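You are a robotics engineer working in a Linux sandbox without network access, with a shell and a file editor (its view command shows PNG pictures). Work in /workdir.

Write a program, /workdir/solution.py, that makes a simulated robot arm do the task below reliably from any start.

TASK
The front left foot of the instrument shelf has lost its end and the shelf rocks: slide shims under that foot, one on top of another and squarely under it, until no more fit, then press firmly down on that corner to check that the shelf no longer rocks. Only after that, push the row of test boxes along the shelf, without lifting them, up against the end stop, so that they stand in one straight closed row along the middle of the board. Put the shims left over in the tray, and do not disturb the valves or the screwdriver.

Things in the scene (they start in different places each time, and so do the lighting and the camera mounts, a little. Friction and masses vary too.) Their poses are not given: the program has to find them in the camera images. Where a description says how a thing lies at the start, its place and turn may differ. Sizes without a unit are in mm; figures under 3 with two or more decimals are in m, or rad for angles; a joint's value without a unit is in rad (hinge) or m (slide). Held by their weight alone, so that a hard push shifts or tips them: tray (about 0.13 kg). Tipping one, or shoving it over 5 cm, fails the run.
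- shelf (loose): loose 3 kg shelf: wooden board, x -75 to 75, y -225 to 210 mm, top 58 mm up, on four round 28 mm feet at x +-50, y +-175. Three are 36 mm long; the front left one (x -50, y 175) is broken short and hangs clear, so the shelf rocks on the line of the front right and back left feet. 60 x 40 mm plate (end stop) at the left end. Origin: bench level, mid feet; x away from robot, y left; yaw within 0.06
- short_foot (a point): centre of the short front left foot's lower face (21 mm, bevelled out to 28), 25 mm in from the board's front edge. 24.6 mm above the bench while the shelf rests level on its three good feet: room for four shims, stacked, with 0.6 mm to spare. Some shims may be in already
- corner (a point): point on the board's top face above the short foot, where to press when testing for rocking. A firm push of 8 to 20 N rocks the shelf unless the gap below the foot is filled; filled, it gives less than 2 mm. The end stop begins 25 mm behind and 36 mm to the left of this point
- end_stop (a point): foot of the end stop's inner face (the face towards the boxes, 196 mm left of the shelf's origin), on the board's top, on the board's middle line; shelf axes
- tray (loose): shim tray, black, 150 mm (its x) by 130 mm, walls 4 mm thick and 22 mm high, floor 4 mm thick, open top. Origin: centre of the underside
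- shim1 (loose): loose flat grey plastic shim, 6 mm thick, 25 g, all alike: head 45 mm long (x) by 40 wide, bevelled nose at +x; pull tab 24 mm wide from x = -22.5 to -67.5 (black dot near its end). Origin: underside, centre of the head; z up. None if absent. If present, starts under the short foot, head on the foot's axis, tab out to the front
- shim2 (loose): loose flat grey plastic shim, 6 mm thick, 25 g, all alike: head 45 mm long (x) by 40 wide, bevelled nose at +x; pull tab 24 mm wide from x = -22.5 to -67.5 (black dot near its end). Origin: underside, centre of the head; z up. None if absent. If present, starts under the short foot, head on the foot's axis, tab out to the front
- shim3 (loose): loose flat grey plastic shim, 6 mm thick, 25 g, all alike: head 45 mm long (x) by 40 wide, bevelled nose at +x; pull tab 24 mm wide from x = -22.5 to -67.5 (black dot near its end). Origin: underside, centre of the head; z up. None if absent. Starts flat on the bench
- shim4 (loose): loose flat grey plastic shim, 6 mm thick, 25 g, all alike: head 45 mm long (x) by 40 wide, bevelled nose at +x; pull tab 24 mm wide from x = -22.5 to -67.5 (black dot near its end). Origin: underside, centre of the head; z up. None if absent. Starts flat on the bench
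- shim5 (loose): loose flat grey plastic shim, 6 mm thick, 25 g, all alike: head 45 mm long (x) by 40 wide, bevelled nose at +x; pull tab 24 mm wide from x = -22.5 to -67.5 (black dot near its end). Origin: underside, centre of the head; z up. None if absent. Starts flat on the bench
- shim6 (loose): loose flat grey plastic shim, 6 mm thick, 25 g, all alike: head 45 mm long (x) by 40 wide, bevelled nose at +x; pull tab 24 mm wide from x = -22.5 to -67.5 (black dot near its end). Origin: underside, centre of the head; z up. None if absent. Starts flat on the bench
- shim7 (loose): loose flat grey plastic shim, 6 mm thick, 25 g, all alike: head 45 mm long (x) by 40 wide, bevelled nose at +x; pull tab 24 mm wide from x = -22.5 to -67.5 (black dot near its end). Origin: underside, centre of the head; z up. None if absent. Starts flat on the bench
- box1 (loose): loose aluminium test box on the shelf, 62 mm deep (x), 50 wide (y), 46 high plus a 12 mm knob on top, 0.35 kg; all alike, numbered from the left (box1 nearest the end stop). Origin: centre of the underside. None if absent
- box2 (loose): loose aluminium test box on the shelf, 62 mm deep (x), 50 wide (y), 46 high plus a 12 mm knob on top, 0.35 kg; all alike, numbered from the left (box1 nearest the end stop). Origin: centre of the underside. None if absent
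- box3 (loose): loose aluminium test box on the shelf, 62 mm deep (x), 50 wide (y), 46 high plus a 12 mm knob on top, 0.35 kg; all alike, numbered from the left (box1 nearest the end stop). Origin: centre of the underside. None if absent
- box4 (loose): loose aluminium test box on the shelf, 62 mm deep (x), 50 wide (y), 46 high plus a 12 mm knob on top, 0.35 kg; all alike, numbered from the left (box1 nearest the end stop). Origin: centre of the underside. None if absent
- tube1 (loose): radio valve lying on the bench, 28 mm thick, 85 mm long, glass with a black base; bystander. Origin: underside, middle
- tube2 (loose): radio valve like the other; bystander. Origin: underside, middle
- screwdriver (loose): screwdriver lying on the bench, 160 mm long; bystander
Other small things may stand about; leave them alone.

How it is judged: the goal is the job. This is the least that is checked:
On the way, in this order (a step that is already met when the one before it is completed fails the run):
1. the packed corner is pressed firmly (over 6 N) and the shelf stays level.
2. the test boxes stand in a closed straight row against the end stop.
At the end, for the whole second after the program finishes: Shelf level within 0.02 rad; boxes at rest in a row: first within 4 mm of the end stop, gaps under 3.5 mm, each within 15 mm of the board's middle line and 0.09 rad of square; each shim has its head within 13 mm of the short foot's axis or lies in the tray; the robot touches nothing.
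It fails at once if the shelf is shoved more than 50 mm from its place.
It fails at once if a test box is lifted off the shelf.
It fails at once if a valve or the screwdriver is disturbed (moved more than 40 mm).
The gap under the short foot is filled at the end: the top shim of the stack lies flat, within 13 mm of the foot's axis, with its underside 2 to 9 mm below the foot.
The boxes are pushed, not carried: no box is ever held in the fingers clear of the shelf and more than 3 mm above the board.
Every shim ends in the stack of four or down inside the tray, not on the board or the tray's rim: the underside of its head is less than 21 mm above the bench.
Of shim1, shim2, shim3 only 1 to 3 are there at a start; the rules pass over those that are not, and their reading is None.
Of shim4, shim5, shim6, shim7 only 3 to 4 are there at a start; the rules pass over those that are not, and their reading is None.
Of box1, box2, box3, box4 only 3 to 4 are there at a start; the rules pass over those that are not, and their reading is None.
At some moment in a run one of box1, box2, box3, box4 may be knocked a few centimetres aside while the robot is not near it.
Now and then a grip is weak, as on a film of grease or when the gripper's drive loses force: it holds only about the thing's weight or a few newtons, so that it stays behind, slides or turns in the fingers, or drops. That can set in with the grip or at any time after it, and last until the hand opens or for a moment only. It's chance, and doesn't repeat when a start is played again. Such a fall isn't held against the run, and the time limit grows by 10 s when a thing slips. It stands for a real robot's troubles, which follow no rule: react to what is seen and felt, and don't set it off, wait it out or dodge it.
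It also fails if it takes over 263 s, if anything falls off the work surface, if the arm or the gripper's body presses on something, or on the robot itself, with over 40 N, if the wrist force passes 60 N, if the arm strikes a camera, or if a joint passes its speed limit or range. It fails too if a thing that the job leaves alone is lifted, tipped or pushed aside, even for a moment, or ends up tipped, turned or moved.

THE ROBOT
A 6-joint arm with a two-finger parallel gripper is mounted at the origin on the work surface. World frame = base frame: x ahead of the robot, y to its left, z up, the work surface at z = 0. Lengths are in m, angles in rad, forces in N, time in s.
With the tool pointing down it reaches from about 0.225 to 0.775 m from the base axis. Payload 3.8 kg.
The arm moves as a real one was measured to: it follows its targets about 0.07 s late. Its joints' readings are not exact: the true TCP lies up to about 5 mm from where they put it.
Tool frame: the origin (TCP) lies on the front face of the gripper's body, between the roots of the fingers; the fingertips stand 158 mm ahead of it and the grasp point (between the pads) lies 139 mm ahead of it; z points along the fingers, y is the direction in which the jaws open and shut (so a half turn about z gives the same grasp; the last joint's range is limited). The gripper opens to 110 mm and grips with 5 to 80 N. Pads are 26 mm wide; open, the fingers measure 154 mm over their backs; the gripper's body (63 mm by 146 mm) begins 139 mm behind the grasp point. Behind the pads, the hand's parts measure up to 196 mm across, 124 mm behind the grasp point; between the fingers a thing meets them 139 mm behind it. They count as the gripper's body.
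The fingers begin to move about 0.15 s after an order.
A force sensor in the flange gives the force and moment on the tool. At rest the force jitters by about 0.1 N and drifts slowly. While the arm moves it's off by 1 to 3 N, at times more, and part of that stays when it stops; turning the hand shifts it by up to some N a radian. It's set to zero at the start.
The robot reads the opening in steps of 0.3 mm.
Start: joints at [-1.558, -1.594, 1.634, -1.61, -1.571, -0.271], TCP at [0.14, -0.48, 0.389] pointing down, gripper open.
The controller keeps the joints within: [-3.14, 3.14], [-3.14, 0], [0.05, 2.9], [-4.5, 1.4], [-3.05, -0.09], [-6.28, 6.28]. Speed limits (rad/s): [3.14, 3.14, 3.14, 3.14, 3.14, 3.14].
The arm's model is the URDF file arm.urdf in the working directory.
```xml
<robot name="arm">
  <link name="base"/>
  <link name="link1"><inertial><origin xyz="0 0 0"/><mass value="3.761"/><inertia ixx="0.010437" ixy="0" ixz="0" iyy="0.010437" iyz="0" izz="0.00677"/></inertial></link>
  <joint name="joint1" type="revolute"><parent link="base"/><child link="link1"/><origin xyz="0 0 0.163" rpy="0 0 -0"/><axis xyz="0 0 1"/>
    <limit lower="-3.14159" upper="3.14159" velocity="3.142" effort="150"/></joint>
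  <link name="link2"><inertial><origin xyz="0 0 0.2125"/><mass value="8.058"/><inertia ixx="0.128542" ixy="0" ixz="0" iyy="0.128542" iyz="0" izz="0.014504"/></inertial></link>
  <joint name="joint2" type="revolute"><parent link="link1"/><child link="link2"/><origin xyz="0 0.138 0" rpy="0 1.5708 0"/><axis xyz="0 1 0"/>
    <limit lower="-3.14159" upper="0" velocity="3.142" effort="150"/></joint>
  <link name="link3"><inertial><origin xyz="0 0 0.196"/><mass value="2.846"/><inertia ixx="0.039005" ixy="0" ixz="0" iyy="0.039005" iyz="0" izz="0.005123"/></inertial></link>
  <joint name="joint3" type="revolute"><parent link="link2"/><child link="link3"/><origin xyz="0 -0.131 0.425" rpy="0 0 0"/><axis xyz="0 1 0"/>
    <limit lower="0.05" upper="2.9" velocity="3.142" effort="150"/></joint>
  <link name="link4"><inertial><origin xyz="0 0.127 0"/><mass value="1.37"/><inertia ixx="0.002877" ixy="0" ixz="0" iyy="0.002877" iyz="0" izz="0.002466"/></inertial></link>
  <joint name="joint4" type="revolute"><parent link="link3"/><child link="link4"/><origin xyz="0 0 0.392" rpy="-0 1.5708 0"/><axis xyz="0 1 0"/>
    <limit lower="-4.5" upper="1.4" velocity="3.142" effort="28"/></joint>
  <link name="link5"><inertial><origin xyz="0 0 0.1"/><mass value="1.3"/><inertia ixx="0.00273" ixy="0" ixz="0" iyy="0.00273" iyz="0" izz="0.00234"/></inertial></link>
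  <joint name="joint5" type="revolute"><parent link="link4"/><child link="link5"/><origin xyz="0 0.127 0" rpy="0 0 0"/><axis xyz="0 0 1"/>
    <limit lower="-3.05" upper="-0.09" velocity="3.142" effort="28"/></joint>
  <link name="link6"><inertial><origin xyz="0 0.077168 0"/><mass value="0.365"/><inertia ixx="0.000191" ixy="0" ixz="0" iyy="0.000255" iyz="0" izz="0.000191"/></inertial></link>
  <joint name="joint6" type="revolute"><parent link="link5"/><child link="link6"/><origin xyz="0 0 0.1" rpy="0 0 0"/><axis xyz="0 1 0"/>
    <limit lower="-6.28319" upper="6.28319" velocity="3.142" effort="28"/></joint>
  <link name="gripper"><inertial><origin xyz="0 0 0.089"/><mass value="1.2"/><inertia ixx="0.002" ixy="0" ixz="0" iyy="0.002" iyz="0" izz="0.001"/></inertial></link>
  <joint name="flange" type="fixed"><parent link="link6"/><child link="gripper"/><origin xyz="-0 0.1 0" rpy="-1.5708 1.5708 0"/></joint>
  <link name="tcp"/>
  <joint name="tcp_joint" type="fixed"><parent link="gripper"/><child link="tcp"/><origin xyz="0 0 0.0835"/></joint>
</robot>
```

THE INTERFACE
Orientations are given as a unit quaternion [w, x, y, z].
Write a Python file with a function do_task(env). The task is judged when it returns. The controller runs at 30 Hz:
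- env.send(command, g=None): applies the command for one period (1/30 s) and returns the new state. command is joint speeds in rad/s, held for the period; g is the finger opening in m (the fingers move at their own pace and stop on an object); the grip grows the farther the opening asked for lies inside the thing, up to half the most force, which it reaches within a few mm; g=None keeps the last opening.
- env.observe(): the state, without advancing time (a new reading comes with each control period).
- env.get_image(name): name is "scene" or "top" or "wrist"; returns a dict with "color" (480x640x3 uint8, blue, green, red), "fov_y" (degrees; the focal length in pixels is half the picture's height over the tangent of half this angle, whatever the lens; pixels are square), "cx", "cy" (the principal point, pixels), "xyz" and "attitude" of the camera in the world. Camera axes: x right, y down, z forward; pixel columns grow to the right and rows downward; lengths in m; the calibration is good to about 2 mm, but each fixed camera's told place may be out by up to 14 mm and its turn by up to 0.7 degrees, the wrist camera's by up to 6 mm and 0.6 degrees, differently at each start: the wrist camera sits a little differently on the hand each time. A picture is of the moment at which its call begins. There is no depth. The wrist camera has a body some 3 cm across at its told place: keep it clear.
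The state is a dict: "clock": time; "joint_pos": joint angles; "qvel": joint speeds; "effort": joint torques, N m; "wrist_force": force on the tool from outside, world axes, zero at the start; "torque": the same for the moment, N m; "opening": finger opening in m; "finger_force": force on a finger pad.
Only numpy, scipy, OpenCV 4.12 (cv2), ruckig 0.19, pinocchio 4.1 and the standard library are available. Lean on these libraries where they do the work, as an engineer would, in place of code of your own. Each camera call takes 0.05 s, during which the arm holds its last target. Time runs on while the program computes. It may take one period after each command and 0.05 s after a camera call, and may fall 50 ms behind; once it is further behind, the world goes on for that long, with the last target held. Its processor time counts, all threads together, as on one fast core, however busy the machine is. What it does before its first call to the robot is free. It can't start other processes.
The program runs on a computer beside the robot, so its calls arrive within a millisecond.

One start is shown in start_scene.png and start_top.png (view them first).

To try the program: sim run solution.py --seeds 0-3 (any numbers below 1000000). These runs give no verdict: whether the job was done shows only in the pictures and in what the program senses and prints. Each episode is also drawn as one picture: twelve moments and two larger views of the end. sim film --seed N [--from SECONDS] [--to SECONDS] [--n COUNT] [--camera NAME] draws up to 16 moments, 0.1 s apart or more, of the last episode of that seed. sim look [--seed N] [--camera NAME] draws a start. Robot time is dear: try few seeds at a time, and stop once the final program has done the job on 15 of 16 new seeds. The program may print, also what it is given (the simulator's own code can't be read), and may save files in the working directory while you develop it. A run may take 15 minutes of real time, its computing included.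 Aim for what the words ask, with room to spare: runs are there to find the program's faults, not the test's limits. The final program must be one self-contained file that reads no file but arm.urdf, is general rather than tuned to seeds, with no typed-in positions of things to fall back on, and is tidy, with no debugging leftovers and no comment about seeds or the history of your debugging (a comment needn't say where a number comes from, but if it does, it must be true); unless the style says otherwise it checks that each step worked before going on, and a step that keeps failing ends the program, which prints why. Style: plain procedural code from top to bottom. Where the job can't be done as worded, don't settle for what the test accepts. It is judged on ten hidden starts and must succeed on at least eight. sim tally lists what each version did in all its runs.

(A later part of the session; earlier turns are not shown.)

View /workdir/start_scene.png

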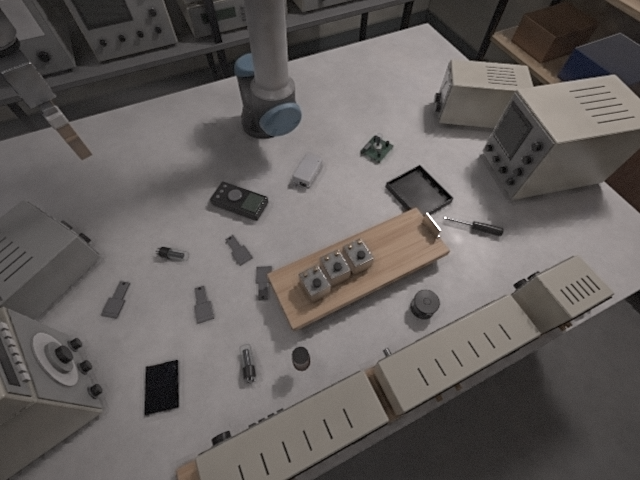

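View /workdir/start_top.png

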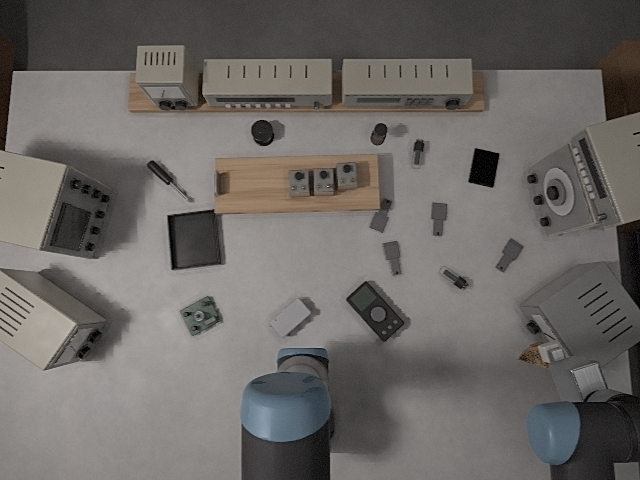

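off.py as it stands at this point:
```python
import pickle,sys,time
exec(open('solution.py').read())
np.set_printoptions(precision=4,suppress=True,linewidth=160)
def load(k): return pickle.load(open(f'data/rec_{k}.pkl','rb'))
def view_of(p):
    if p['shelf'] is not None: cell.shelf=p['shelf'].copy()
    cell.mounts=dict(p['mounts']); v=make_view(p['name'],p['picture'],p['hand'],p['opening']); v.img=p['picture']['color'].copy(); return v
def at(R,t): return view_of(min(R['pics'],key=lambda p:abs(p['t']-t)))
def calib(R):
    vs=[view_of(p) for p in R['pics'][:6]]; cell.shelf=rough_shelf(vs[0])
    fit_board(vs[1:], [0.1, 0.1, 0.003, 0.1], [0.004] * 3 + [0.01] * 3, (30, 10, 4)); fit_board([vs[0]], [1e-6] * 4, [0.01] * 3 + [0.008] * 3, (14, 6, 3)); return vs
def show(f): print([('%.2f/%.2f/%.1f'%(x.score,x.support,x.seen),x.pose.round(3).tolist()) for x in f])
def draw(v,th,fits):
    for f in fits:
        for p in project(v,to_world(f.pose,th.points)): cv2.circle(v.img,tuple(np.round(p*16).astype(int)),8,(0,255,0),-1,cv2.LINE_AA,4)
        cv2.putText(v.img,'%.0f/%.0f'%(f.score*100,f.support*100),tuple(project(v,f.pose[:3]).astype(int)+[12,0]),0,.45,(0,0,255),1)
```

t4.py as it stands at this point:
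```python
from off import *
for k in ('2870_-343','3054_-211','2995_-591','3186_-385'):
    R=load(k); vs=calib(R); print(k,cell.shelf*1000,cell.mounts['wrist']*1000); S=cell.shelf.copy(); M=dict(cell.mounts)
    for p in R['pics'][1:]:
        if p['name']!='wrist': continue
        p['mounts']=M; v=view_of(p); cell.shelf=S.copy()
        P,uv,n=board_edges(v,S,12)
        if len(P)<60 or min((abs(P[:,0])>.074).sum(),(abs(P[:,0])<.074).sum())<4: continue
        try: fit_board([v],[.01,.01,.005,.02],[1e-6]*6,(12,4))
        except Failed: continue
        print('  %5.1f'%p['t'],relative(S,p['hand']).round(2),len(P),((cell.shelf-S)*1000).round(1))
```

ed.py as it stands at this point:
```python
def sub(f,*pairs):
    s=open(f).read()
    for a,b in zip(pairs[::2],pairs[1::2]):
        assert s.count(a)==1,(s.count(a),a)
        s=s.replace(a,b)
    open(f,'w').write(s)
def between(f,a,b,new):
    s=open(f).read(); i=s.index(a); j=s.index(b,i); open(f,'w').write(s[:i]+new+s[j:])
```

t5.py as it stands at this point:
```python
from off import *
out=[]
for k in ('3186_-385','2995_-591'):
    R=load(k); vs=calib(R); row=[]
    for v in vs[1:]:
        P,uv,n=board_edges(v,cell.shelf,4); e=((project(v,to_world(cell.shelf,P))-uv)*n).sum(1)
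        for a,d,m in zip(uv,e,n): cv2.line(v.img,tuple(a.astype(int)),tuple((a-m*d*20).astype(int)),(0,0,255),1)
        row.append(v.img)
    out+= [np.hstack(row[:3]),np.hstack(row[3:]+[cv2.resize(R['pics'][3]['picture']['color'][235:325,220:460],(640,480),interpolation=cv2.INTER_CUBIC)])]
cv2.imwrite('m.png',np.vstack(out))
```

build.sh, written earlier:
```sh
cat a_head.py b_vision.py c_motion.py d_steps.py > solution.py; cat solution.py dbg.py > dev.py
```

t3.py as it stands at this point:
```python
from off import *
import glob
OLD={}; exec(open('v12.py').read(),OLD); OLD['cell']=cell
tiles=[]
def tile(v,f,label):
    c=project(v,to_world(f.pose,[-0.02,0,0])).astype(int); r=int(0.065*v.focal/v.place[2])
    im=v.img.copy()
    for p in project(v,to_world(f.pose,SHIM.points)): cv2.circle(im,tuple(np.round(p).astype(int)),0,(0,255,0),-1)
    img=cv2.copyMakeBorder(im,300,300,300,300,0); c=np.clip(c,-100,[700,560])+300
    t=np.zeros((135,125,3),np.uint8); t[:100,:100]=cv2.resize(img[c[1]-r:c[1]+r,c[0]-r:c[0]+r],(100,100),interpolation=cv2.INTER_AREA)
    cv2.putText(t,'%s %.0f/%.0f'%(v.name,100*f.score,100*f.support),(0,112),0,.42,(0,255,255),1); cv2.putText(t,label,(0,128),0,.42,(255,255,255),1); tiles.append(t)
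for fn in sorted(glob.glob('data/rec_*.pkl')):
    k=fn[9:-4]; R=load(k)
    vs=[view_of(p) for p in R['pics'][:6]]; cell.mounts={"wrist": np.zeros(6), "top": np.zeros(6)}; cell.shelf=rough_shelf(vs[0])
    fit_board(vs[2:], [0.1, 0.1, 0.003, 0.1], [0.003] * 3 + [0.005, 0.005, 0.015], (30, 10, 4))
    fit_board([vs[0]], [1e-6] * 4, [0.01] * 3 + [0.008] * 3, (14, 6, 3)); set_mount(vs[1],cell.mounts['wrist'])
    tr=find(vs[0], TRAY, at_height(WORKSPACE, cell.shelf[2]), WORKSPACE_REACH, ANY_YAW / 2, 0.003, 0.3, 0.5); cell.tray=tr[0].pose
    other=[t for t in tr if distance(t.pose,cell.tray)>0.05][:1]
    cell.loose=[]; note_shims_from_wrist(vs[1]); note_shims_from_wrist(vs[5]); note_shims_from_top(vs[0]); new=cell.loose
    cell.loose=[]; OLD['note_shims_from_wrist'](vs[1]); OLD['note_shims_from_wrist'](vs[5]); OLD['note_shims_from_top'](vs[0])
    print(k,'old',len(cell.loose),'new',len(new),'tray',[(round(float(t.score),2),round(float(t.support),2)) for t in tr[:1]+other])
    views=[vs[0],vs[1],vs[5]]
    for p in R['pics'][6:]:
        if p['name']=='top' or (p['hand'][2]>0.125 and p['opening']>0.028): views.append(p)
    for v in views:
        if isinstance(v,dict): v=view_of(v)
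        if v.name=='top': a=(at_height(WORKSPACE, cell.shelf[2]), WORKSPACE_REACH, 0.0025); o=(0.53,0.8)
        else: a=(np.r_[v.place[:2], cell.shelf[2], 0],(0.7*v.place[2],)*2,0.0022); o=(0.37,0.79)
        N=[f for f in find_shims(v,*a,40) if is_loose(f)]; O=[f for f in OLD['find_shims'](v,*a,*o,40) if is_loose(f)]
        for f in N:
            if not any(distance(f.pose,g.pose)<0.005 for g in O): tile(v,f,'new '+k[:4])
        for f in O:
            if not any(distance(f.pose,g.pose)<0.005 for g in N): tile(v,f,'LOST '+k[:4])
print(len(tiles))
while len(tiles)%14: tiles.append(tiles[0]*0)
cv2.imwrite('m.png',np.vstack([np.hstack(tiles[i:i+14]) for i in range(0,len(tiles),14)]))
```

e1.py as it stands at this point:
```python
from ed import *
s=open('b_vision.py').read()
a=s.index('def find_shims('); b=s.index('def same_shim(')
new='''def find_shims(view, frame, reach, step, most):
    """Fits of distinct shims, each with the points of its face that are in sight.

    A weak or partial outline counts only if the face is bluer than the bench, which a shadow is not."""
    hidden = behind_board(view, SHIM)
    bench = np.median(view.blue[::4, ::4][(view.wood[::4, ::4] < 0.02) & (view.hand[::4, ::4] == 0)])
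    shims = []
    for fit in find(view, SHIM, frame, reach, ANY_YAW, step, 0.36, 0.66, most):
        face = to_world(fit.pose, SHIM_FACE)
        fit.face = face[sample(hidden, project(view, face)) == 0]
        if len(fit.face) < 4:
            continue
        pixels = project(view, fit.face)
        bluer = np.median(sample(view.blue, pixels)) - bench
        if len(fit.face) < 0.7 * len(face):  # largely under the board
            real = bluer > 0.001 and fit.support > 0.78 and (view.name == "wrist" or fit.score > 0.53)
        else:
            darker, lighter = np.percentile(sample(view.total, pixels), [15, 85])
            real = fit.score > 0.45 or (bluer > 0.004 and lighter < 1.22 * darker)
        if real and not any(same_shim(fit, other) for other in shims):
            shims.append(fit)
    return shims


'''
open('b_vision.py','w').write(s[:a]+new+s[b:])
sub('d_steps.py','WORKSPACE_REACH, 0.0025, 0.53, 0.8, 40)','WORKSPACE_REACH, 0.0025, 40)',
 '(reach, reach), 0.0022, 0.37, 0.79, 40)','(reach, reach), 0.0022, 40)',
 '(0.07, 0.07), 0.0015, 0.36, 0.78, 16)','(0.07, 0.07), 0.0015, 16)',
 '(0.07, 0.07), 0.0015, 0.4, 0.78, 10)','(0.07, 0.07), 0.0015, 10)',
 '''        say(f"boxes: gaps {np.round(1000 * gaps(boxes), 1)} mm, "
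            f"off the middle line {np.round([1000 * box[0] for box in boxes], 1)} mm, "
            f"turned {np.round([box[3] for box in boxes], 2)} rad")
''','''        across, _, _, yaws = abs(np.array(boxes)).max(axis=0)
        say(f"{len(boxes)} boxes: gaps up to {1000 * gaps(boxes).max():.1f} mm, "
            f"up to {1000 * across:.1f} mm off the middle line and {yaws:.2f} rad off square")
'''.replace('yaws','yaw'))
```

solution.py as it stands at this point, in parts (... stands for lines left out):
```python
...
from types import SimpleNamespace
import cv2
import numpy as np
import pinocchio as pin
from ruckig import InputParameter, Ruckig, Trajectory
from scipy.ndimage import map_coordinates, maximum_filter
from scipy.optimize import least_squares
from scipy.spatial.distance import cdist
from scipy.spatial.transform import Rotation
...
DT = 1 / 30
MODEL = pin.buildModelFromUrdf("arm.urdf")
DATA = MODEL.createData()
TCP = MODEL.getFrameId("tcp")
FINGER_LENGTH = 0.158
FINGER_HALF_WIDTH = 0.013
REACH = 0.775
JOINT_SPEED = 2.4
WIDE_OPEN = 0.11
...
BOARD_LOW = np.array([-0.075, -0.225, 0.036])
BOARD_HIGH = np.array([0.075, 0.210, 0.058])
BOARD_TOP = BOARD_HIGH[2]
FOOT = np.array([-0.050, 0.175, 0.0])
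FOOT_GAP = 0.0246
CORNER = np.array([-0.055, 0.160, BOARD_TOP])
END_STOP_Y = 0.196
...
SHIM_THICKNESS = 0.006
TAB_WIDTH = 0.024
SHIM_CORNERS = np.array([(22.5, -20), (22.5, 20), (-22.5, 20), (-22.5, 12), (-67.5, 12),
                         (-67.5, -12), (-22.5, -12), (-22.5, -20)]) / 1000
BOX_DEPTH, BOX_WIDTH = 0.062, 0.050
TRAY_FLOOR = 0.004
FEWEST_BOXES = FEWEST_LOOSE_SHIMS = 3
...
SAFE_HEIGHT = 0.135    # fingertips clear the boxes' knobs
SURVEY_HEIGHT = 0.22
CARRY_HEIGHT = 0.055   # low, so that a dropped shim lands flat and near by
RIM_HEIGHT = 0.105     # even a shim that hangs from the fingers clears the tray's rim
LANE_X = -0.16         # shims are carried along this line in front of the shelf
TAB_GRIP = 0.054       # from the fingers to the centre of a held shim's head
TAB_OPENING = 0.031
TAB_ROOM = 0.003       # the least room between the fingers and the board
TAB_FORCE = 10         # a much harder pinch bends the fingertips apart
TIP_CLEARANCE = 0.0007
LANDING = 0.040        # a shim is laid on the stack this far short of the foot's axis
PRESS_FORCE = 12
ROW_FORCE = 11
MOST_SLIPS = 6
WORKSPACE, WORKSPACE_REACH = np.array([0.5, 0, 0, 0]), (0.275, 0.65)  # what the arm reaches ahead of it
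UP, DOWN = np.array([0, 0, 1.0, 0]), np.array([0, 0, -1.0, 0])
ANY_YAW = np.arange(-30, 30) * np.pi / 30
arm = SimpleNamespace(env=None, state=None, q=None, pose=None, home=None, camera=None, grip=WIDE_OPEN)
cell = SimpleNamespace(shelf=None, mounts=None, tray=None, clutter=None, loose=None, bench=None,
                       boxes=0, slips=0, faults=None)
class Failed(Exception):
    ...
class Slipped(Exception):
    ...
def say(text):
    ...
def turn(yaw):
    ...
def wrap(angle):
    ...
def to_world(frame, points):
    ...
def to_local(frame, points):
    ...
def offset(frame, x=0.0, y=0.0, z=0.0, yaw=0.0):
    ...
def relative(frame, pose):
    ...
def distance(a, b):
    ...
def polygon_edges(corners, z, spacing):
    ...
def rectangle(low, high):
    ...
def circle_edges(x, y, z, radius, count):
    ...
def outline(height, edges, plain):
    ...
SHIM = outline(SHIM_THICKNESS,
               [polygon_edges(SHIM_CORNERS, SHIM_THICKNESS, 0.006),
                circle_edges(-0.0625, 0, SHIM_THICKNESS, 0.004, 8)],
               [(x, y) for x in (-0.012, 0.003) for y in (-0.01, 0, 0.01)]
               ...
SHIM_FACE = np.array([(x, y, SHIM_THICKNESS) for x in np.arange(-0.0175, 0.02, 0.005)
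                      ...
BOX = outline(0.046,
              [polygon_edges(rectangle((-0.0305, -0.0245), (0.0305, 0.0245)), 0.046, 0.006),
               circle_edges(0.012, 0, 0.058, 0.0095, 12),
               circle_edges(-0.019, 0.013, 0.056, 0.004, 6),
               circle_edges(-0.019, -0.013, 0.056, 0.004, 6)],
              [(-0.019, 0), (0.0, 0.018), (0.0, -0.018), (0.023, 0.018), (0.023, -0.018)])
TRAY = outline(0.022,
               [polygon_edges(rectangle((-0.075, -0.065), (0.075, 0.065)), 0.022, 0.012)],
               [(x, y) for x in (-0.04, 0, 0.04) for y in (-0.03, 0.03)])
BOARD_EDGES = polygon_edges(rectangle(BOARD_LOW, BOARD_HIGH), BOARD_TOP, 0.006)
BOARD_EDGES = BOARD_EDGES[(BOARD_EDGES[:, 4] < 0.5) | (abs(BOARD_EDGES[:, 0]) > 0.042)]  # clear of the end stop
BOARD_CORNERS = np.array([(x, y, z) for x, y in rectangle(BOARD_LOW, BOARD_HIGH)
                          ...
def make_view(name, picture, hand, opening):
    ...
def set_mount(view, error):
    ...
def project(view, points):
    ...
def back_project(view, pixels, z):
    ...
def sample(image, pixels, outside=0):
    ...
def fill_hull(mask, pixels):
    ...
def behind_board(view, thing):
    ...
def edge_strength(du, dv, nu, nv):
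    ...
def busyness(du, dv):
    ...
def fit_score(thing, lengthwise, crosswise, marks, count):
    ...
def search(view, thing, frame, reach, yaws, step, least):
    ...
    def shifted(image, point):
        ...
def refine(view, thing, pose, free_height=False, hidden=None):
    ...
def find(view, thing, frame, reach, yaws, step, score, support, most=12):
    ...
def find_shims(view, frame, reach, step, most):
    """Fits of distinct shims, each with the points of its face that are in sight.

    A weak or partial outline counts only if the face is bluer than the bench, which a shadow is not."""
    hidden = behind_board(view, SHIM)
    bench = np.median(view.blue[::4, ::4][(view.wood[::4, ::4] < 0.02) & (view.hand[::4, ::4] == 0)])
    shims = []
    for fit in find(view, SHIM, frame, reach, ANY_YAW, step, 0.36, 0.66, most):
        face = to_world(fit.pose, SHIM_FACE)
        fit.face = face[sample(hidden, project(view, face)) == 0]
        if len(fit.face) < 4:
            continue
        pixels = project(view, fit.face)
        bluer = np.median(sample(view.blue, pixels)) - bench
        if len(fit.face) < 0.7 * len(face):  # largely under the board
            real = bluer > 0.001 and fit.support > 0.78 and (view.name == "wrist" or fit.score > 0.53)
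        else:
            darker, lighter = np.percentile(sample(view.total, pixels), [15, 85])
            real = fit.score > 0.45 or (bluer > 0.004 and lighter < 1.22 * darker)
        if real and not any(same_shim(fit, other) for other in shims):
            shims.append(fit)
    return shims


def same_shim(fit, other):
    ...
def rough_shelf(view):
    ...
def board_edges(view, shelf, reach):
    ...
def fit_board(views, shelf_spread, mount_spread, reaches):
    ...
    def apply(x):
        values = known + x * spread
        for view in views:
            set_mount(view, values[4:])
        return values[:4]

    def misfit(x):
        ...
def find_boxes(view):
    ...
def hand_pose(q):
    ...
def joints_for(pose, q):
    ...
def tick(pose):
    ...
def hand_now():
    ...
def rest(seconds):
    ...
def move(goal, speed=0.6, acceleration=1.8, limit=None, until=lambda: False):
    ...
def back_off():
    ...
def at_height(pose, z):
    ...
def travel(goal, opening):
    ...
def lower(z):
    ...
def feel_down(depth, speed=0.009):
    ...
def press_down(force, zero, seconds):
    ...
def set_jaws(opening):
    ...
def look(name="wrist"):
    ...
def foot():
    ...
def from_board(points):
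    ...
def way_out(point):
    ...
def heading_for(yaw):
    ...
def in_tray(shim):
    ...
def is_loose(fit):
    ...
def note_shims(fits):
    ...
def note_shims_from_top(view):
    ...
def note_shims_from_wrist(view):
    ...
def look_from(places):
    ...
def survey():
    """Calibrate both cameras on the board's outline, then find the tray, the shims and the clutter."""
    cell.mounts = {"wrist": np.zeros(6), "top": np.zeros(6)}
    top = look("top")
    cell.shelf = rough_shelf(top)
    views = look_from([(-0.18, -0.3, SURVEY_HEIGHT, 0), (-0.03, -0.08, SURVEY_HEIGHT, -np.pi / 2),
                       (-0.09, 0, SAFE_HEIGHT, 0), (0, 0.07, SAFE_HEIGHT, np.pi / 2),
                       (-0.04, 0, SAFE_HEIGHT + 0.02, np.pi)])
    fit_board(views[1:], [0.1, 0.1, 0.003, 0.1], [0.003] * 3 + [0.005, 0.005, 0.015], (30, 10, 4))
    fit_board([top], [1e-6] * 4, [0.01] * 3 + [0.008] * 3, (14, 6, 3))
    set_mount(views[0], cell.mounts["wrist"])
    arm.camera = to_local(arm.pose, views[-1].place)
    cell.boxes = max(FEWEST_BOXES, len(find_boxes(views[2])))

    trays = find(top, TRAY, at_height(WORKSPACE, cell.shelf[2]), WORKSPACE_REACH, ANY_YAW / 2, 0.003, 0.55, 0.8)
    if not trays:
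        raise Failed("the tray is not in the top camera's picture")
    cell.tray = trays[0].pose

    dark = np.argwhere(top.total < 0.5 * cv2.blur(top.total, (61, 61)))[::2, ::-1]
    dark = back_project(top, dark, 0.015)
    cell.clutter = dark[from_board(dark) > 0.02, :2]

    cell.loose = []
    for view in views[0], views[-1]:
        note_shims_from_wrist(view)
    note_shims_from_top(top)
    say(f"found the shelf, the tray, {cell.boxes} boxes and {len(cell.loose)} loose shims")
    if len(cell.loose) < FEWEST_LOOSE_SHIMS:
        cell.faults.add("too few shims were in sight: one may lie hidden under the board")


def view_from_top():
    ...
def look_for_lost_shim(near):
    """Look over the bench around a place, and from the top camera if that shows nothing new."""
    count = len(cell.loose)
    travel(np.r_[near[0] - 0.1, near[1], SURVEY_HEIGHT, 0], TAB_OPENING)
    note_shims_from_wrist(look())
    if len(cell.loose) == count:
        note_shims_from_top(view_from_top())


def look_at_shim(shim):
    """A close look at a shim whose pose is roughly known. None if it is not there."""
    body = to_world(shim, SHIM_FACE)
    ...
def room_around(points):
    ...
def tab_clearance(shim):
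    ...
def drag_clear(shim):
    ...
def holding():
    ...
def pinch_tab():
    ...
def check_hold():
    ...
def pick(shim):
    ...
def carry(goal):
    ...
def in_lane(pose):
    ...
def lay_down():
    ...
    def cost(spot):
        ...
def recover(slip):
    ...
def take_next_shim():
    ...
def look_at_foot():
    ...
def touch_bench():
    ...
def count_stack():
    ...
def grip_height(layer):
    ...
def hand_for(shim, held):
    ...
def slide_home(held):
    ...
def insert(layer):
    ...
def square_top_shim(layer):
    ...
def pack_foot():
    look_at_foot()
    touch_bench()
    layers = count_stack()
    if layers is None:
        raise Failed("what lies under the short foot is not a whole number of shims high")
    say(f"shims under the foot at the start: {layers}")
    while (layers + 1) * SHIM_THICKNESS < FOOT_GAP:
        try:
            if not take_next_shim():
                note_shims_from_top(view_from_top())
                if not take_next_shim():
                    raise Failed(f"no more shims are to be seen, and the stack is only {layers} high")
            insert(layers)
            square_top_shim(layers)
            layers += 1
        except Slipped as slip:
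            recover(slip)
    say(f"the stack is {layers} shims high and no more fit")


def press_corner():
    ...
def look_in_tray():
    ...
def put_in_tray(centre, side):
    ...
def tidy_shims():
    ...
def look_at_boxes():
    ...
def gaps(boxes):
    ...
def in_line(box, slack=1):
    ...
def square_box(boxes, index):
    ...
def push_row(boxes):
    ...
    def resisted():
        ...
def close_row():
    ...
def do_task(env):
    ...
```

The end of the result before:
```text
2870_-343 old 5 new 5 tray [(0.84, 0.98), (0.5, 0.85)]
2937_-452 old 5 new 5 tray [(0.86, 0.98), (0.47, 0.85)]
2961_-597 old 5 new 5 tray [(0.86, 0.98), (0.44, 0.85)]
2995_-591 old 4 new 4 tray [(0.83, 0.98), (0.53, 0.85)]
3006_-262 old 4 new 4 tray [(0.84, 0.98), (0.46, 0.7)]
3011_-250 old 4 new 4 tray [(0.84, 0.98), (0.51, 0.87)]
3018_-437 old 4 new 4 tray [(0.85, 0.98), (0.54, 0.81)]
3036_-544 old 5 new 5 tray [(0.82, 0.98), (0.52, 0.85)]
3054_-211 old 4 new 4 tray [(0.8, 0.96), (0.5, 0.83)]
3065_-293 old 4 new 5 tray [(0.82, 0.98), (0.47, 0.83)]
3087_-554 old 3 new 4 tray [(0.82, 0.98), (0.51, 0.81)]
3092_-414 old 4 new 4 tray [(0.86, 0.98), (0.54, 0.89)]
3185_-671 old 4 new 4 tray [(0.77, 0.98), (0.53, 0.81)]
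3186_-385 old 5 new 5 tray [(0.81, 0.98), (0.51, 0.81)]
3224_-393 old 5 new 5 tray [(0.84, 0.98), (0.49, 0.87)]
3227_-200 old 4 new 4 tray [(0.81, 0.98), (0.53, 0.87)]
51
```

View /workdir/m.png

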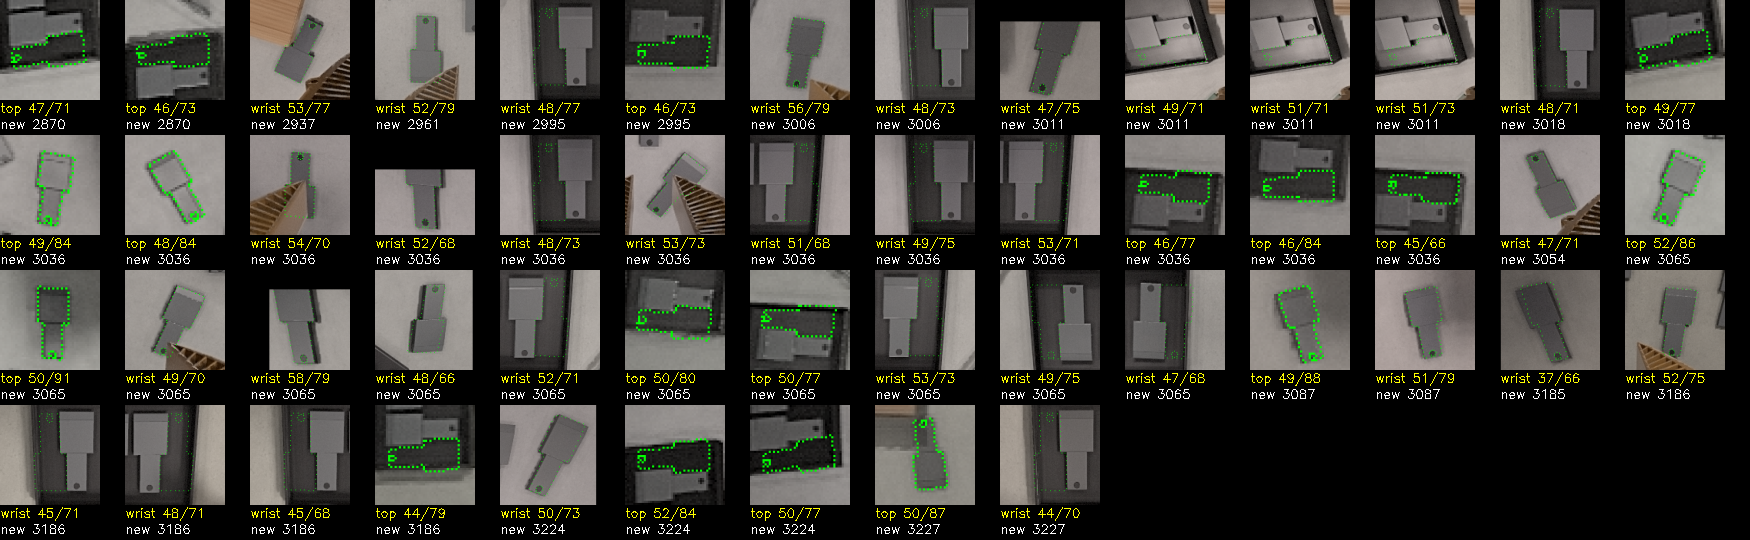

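```bash
cd /workdir && ls -lt --time-style=full-iso data | head -20; cat > t4.py <<'E'
from off import *
import glob
for fn in sorted(glob.glob('data/rec_*.pkl')):
    k=fn[9:-4]; R=load(k)
    top=view_of(R['pics'][0]); p=R['pics'][7]; cell.shelf=p['shelf'].copy(); set_mount(top,p['mounts']['top'])
    cell.tray=find(top, TRAY, at_height(WORKSPACE, cell.shelf[2]), WORKSPACE_REACH, ANY_YAW / 2, 0.003, 0.55, 0.8)[0].pose if len(R['pics'])>7 else None
    for p in R['pics'][6:]:
        if p['name']=='wrist' and distance(p['hand'],cell.tray)<0.12 and p['hand'][2]>0.125 and p['opening']>0.028:
            v=view_of(p); f=find_shims(v, offset(cell.tray, z=TRAY_FLOOR), (0.07, 0.07), 0.0015, 10)
            print(k,round(p['t']),['%.2f/%.2f %s'%(x.score,x.support,'in' if in_tray(x.pose) else 'out') for x in f])
E
sed -i "s/k=fn\[9:-4\]; R=load(k)/k=fn[9:-4]; R=load(k)\n    if len(R['pics'])<8: continue/" t4.py; python3 t4.py; python3 - <<'E'
import pickle,cv2,numpy as np
R=pickle.load(open('/workdir/data/rec_3065_-293.pkl','rb'))
t=[p for p in R['pics'] if p['name']=='top']; print([p['t'] for p in t])
cv2.imwrite('/workdir/m.png',np.hstack([p['picture']['color'] for p in t]))
E
```

View /workdir/m.png

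```text
total 581388
-rw-r--r-- 1 agent agent  5564241 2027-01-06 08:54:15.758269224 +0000 rec_3087_-554.pkl
-rw-r--r-- 1 agent agent 43995959 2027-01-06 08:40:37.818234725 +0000 rec_3224_-393.pkl
-rw-r--r-- 1 agent agent 31912742 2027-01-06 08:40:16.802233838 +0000 rec_3006_-262.pkl
-rw-r--r-- 1 agent agent 44020436 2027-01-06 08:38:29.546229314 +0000 rec_3036_-544.pkl
-rw-r--r-- 1 agent agent 34720956 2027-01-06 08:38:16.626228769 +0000 rec_3185_-671.pkl
-rw-r--r-- 1 agent agent 35633625 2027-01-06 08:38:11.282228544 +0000 rec_3092_-414.pkl
-rw-r--r-- 1 agent agent 33776074 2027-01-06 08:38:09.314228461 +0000 rec_3018_-437.pkl
-rw-r--r-- 1 agent agent 36742247 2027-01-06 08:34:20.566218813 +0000 rec_2961_-597.pkl
-rw-r--r-- 1 agent agent 41382565 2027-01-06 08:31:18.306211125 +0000 rec_3065_-293.pkl
-rw-r--r-- 1 agent agent 36662870 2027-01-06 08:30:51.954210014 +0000 rec_3011_-250.pkl
-rw-r--r-- 1 agent agent 31076037 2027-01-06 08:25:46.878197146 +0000 rec_2937_-452.pkl
-rw-r--r-- 1 agent agent 27351199 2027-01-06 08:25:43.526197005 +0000 rec_3227_-200.pkl
-rw-r--r-- 1 agent agent 30133176 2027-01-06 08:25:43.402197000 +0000 rec_3186_-385.pkl
-rw-r--r-- 1 agent agent 27334858 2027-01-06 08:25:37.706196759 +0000 rec_2995_-591.pkl
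-rw-r--r-- 1 agent agent 40327098 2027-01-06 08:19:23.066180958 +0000 rec_3054_-211.pkl
-rw-r--r-- 1 agent agent 31052963 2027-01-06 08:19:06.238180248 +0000 rec_2870_-343.pkl
-rw-r--r-- 1 agent agent 11063041 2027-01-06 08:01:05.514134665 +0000 s14.pkl
-rw-r--r-- 1 agent agent 11063041 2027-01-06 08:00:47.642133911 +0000 s8.pkl
-rw-r--r-- 1 agent agent 11063041 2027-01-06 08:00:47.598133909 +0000 s30.pkl
2870_-343 53 []
2870_-343 68 ['0.83/0.98 in']
2870_-343 83 ['0.83/0.98 in', '0.82/0.98 in']
2870_-343 97 ['0.84/0.98 in', '0.79/0.98 in']
2937_-452 67 []
2937_-452 82 ['0.85/0.98 in']
2937_-452 105 ['0.85/0.98 in', '0.84/0.98 in']
2961_-597 106 []
2961_-597 135 ['0.47/0.80 in']
2995_-591 67 []
2995_-591 97 ['0.86/0.98 in', '0.47/0.73 out']
3006_-262 74 []
3006_-262 92 ['0.84/0.98 in', '0.48/0.73 out']
3011_-250 104 []
3011_-250 118 ['0.85/0.98 in']
3018_-437 74 []
3018_-437 93 ['0.85/0.98 in', '0.47/0.70 out']
3036_-544 54 []
3036_-544 72 ['0.85/0.98 in', '0.49/0.75 in']
3036_-544 89 ['0.84/0.98 in', '0.84/0.98 in', '0.51/0.73 out', '0.48/0.73 out']
3036_-544 106 ['0.84/0.98 in', '0.80/0.98 in', '0.54/0.71 out', '0.45/0.73 out']
3054_-211 85 []
3054_-211 123 []
3054_-211 133 []
3054_-211 140 []
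3065_-293 87 []
3065_-293 101 []
3065_-293 111 ['0.84/0.98 in']
3065_-293 135 ['0.85/0.98 in', '0.84/0.98 in', '0.51/0.71 out']
3065_-293 167 ['0.85/0.98 in', '0.84/0.98 in', '0.51/0.71 out']
3065_-293 169 ['0.84/0.98 in', '0.84/0.98 in', '0.47/0.73 out', '0.47/0.71 out']
3092_-414 58 []
3092_-414 75 ['0.83/0.98 in']
3092_-414 93 ['0.84/0.98 in', '0.83/0.98 in']
3185_-671 57 []
3185_-671 74 ['0.82/0.98 in']
3185_-671 93 ['0.83/0.98 in', '0.82/0.98 in', '0.37/0.68 in']
3186_-385 67 []
3186_-385 81 ['0.86/0.98 in', '0.48/0.73 out']
3186_-385 104 ['0.87/0.98 in', '0.87/0.98 in', '0.48/0.70 out', '0.46/0.75 out']
3224_-393 58 []
3224_-393 74 ['0.86/0.98 in']
3224_-393 93 ['0.86/0.98 in', '0.85/0.98 in']
3224_-393 111 ['0.85/0.98 in', '0.79/0.98 in', '0.46/0.68 out']
3227_-200 71 []
3227_-200 94 ['0.85/0.98 in', '0.44/0.70 out']
[0.0, 164.6667]
```

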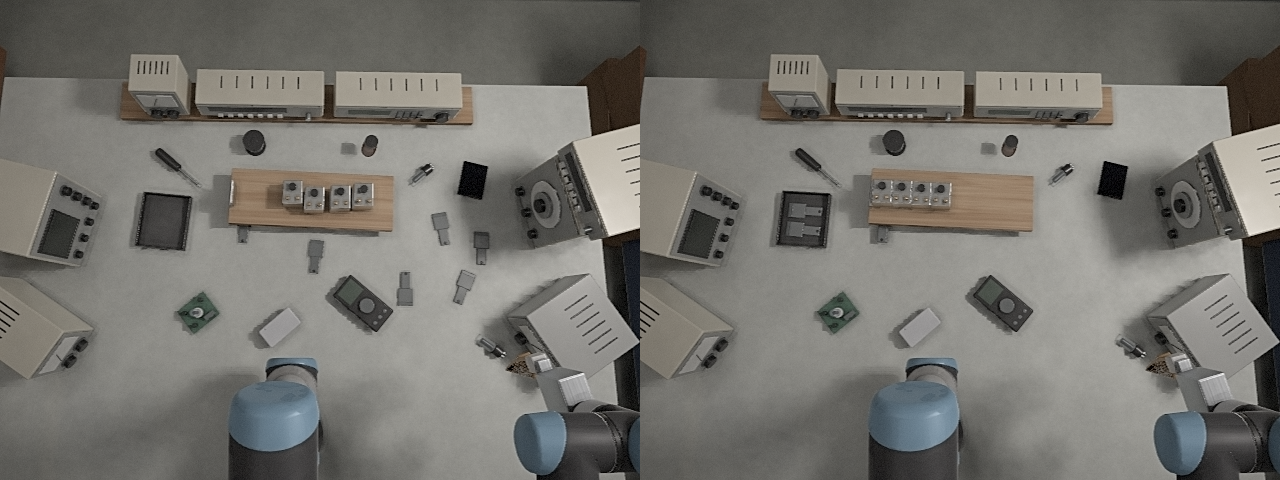

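```bash
cd /workdir && cat > e2.py <<'E'
from ed import *
sub('b_vision.py','''        else:
            darker, lighter''','''        elif (abs(to_local(cell.tray, fit.pose[:3])[:2]) < (0.08, 0.07)).all():
            real = fit.score > 0.6  # the strip between a shim and the tray's wall has much of a shim's outline
        else:
            darker, lighter''')
sub('d_steps.py','''        note_shims_from_top(view_from_top())


def look_at_shim''','''        note_shims_from_top(view_from_top())
    if len(cell.loose) == count:
        cell.faults.add("a shim that slipped was not found again (it may lie in the tray)")


def look_at_shim''')
E
python3 e2.py && sh build.sh && python3 t3.py | tail -17 | cut -c1-30; awk 'length>120' solution.py
```

View /workdir/m.png

```text
2870_-343 old 5 new 5 tray [(0
2937_-452 old 5 new 5 tray [(0
2961_-597 old 5 new 5 tray [(0
2995_-591 old 4 new 4 tray [(0
3006_-262 old 4 new 4 tray [(0
3011_-250 old 4 new 4 tray [(0
3018_-437 old 4 new 4 tray [(0
3036_-544 old 5 new 5 tray [(0
3054_-211 old 4 new 4 tray [(0
3065_-293 old 4 new 5 tray [(0
3087_-554 old 3 new 4 tray [(0
3092_-414 old 4 new 4 tray [(0
3185_-671 old 4 new 4 tray [(0
3186_-385 old 5 new 5 tray [(0
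3224_-393 old 5 new 5 tray [(0
3227_-200 old 4 new 4 tray [(0
22
```

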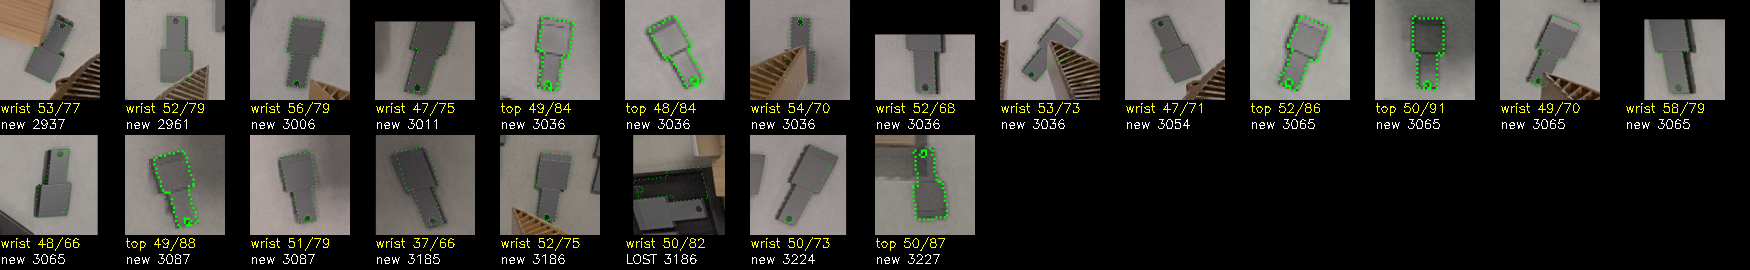

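```bash
cd /workdir && sed -e 's/note_shims_from_wrist(vs\[1\]); note_shims_from_wrist(vs\[5\]); note_shims_from_top/[note_shims_from_wrist(x) for x in vs[1:]]; note_shims_from_top/' -e "s/for p in R\['pics'\]\[6:\]:/for p in []:/" -e 's/views=\[vs\[0\],vs\[1\],vs\[5\]\]/views=[]/' t3.py | head -n -2 > t5.py; python3 t5.py | cut -c1-24; cat > ends.py <<'E'
import cv2,numpy as np,sys,glob,os
ims=[]
for s in sys.argv[1:]:
    f=max(glob.glob(f'pics/film_*_{s}.png'),key=os.path.getmtime); im=cv2.imread(f)
    a=cv2.resize(im[675:],None,fx=0.75,fy=0.75,interpolation=cv2.INTER_AREA); cv2.putText(a,s,(5,330),0,.8,(0,255,255),2); ims.append(a)
if len(ims)%2: ims.append(ims[0]*0)
cv2.imwrite('m.png',np.vstack([np.hstack(ims[i:i+2]) for i in range(0,len(ims),2)]))
E
python3 ends.py 208 209 210 211 212 213 215
```

View /workdir/m.png

```text
2870_-343 old 5 new 5 tr
2937_-452 old 5 new 5 tr
2961_-597 old 5 new 5 tr
2995_-591 old 4 new 4 tr
3006_-262 old 4 new 4 tr
3011_-250 old 4 new 4 tr
3018_-437 old 4 new 4 tr
3036_-544 old 5 new 5 tr
3054_-211 old 4 new 4 tr
3065_-293 old 4 new 5 tr
3087_-554 old 3 new 4 tr
3092_-414 old 4 new 4 tr
3185_-671 old 4 new 4 tr
3186_-385 old 5 new 5 tr
3224_-393 old 5 new 5 tr
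3227_-200 old 4 new 4 tr
0
```

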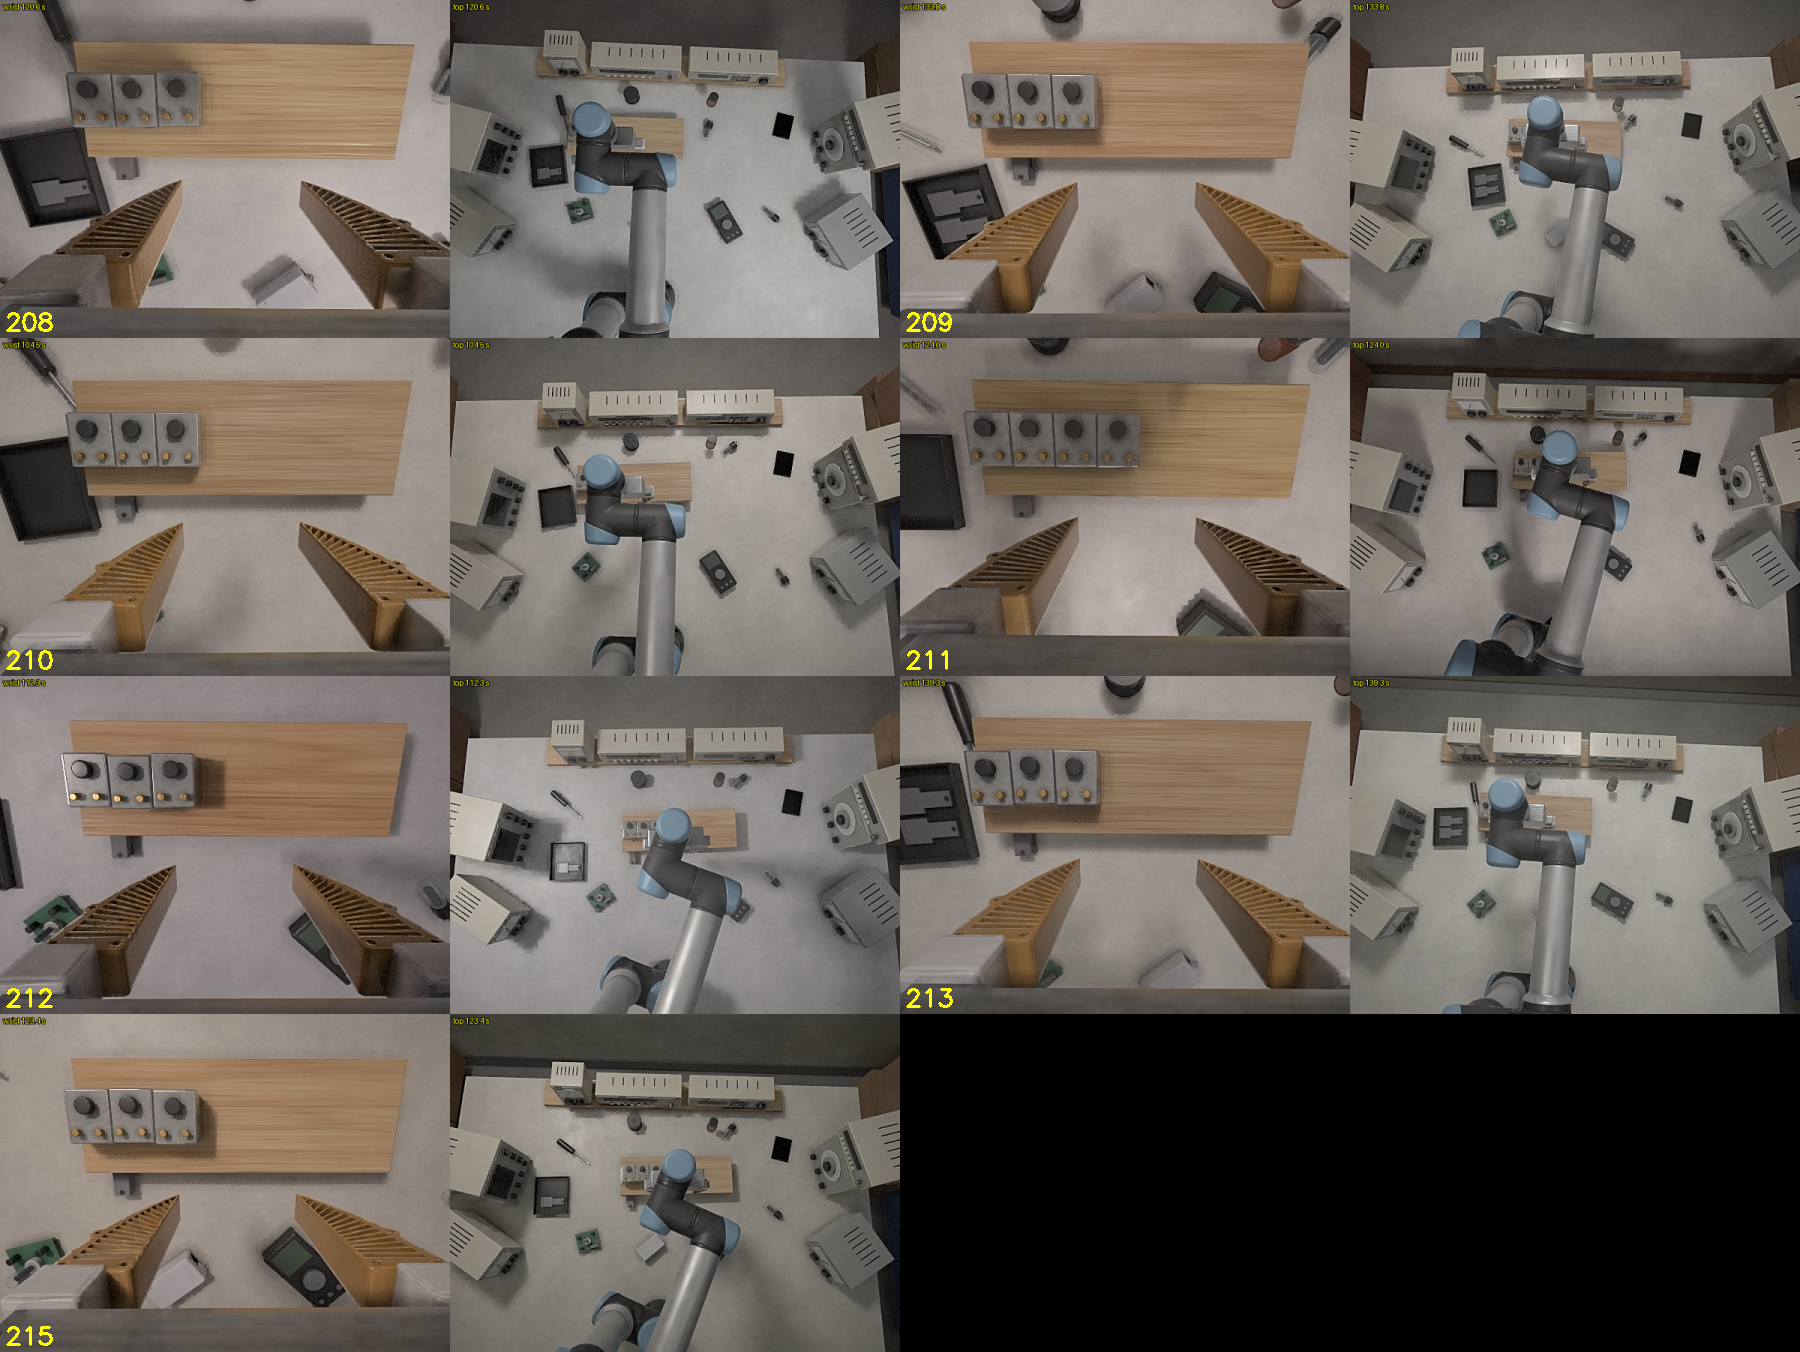

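```bash
cd /workdir && python3 -c "
from ed import *
sub('d_steps.py','for view in views[0], views[-1]:','for view in views:')" && sh build.sh && sim run solution.py --seeds 214,300-302 2>&1 | cut -c1-200
```

```text
seed 214: ran (121.0 s, 3.23 s of it while the program computed)
  peaks (forces smoothed over 0.04 s; joint_speed as a share of its limit): {'wrist_N': 13.07, 'joint_speed': 0.76}
  printed:
    [  6.6 s] found the shelf, the tray, 4 boxes and 4 loose shims
    [ 16.9 s] shims under the foot at the start: 0
    [ 33.0 s] shim 1 is in, 1.2 mm from the foot's axis, turned -0.01 rad
    [ 52.1 s] shim 2 is in, 1.0 mm from the foot's axis, turned 0.01 rad
    [ 68.9 s] shim 3 is in, 1.5 mm from the foot's axis, turned 0.03 rad
    [ 85.8 s] shim 4 is in, 1.9 mm from the foot's axis, turned 0.03 rad
    [ 85.8 s] the stack is 4 shims high and no more fit
    [ 90.8 s] pressed the corner with 11.7 N: it gave 1.3 mm
    [ 95.1 s] 4 boxes: gaps up to 130.2 mm, up to 26.8 mm off the middle line and 0.06 rad off square
    [119.6 s] 4 boxes: gaps up to 0.3 mm, up to 1.7 mm off the middle line and 0.02 rad off square
    [119.6 s] done
seed 300: ran (134.86 s, 3.31 s of it while the program computed)
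  peaks (forces smoothed over 0.04 s; joint_speed as a share of its limit): {'wrist_N': 14.05, 'joint_speed': 0.76}
  printed:
    [  6.5 s] found the shelf, the tray, 4 boxes and 4 loose shims
    [ 16.7 s] shims under the foot at the start: 1
    [ 36.4 s] shim 2 is in, 1.3 mm from the foot's axis, turned 0.01 rad
    [ 55.1 s] shim 3 is in, 2.7 mm from the foot's axis, turned 0.03 rad
    [ 72.4 s] shim 4 is in, 2.0 mm from the foot's axis, turned 0.02 rad
    [ 72.4 s] the stack is 4 shims high and no more fit
    [ 77.5 s] pressed the corner with 11.9 N: it gave 1.4 mm
    [ 80.9 s] a shim's tab is too near the board to grip: dragging the shim out
    [103.2 s] a spare shim is in the tray
    [107.6 s] 4 boxes: gaps up to 130.3 mm, up to 8.8 mm off the middle line and 0.05 rad off square
    [133.4 s] 4 boxes: gaps up to 0.8 mm, up to 0.6 mm off the middle line and 0.01 rad off square
    [133.4 s] done
seed 301: ran (148.12 s, 3.8 s of it while the program computed)
  peaks (forces smoothed over 0.04 s; joint_speed as a share of its limit): {'wrist_N': 12.56, 'joint_speed': 0.76}
  printed:
    [  6.6 s] found the shelf, the tray, 3 boxes and 5 loose shims
    [ 16.7 s] shims under the foot at the start: 1
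    [ 31.9 s] shim 2 is in, 0.5 mm from the foot's axis, turned 0.00 rad
    [ 50.7 s] shim 3 is in, 1.2 mm from the foot's axis, turned 0.01 rad
    [ 59.4 s] the shim has moved in the fingers: looking for it to take it again
    [ 78.8 s] shim 4 is in, 0.9 mm from the foot's axis, turned 0.01 rad
    [ 78.8 s] the stack is 4 shims high and no more fit
    [ 83.9 s] pressed the corner with 11.6 N: it gave 1.2 mm
    [102.8 s] a spare shim is in the tray
    [120.3 s] a spare shim is in the tray
    [125.0 s] 3 boxes: gaps up to 129.8 mm, up to 6.6 mm off the middle line and 0.05 rad off square
    [146.7 s] 3 boxes: gaps up to 0.8 mm, up to 1.9 mm off the middle line and 0.01 rad off square
    [146.7 s] done
seed 302: ran (142.27 s, 3.73 s of it while the program computed)
  peaks (forces smoothed over 0.04 s; joint_speed as a share of its limit): {'wrist_N': 12.25, 'joint_speed': 0.76}
  printed:
    [  6.7 s] found the shelf, the tray, 4 boxes and 5 loose shims
    [ 16.6 s] shims under the foot at the start: 2
    [ 31.8 s] shim 3 is in, 1.4 mm from the foot's axis, turned 0.00 rad
    [ 50.6 s] shim 4 is in, 1.2 mm from the foot's axis, turned 0.01 rad
    [ 50.6 s] the stack is 4 shims high and no more fit
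    [ 55.7 s] pressed the corner with 11.7 N: it gave 1.2 mm
    [ 74.2 s] a spare shim is in the tray
    [ 92.4 s] a spare shim is in the tray
    [110.1 s] a spare shim is in the tray
    [114.9 s] 4 boxes: gaps up to 125.1 mm, up to 8.5 mm off the middle line and 0.07 rad off square
    [140.8 s] 4 boxes: gaps up to 0.4 mm, up to 1.1 mm off the middle line and 0.03 rad off square
    [140.8 s] done
seed 214 drawn, picture: /workdir/pics/film_48_214.png
seed 300 drawn, picture: /workdir/pics/film_48_300.png
seed 301 drawn, picture: /workdir/pics/film_48_301.png
seed 302 drawn, picture: /workdir/pics/film_48_302.png
4 run
```

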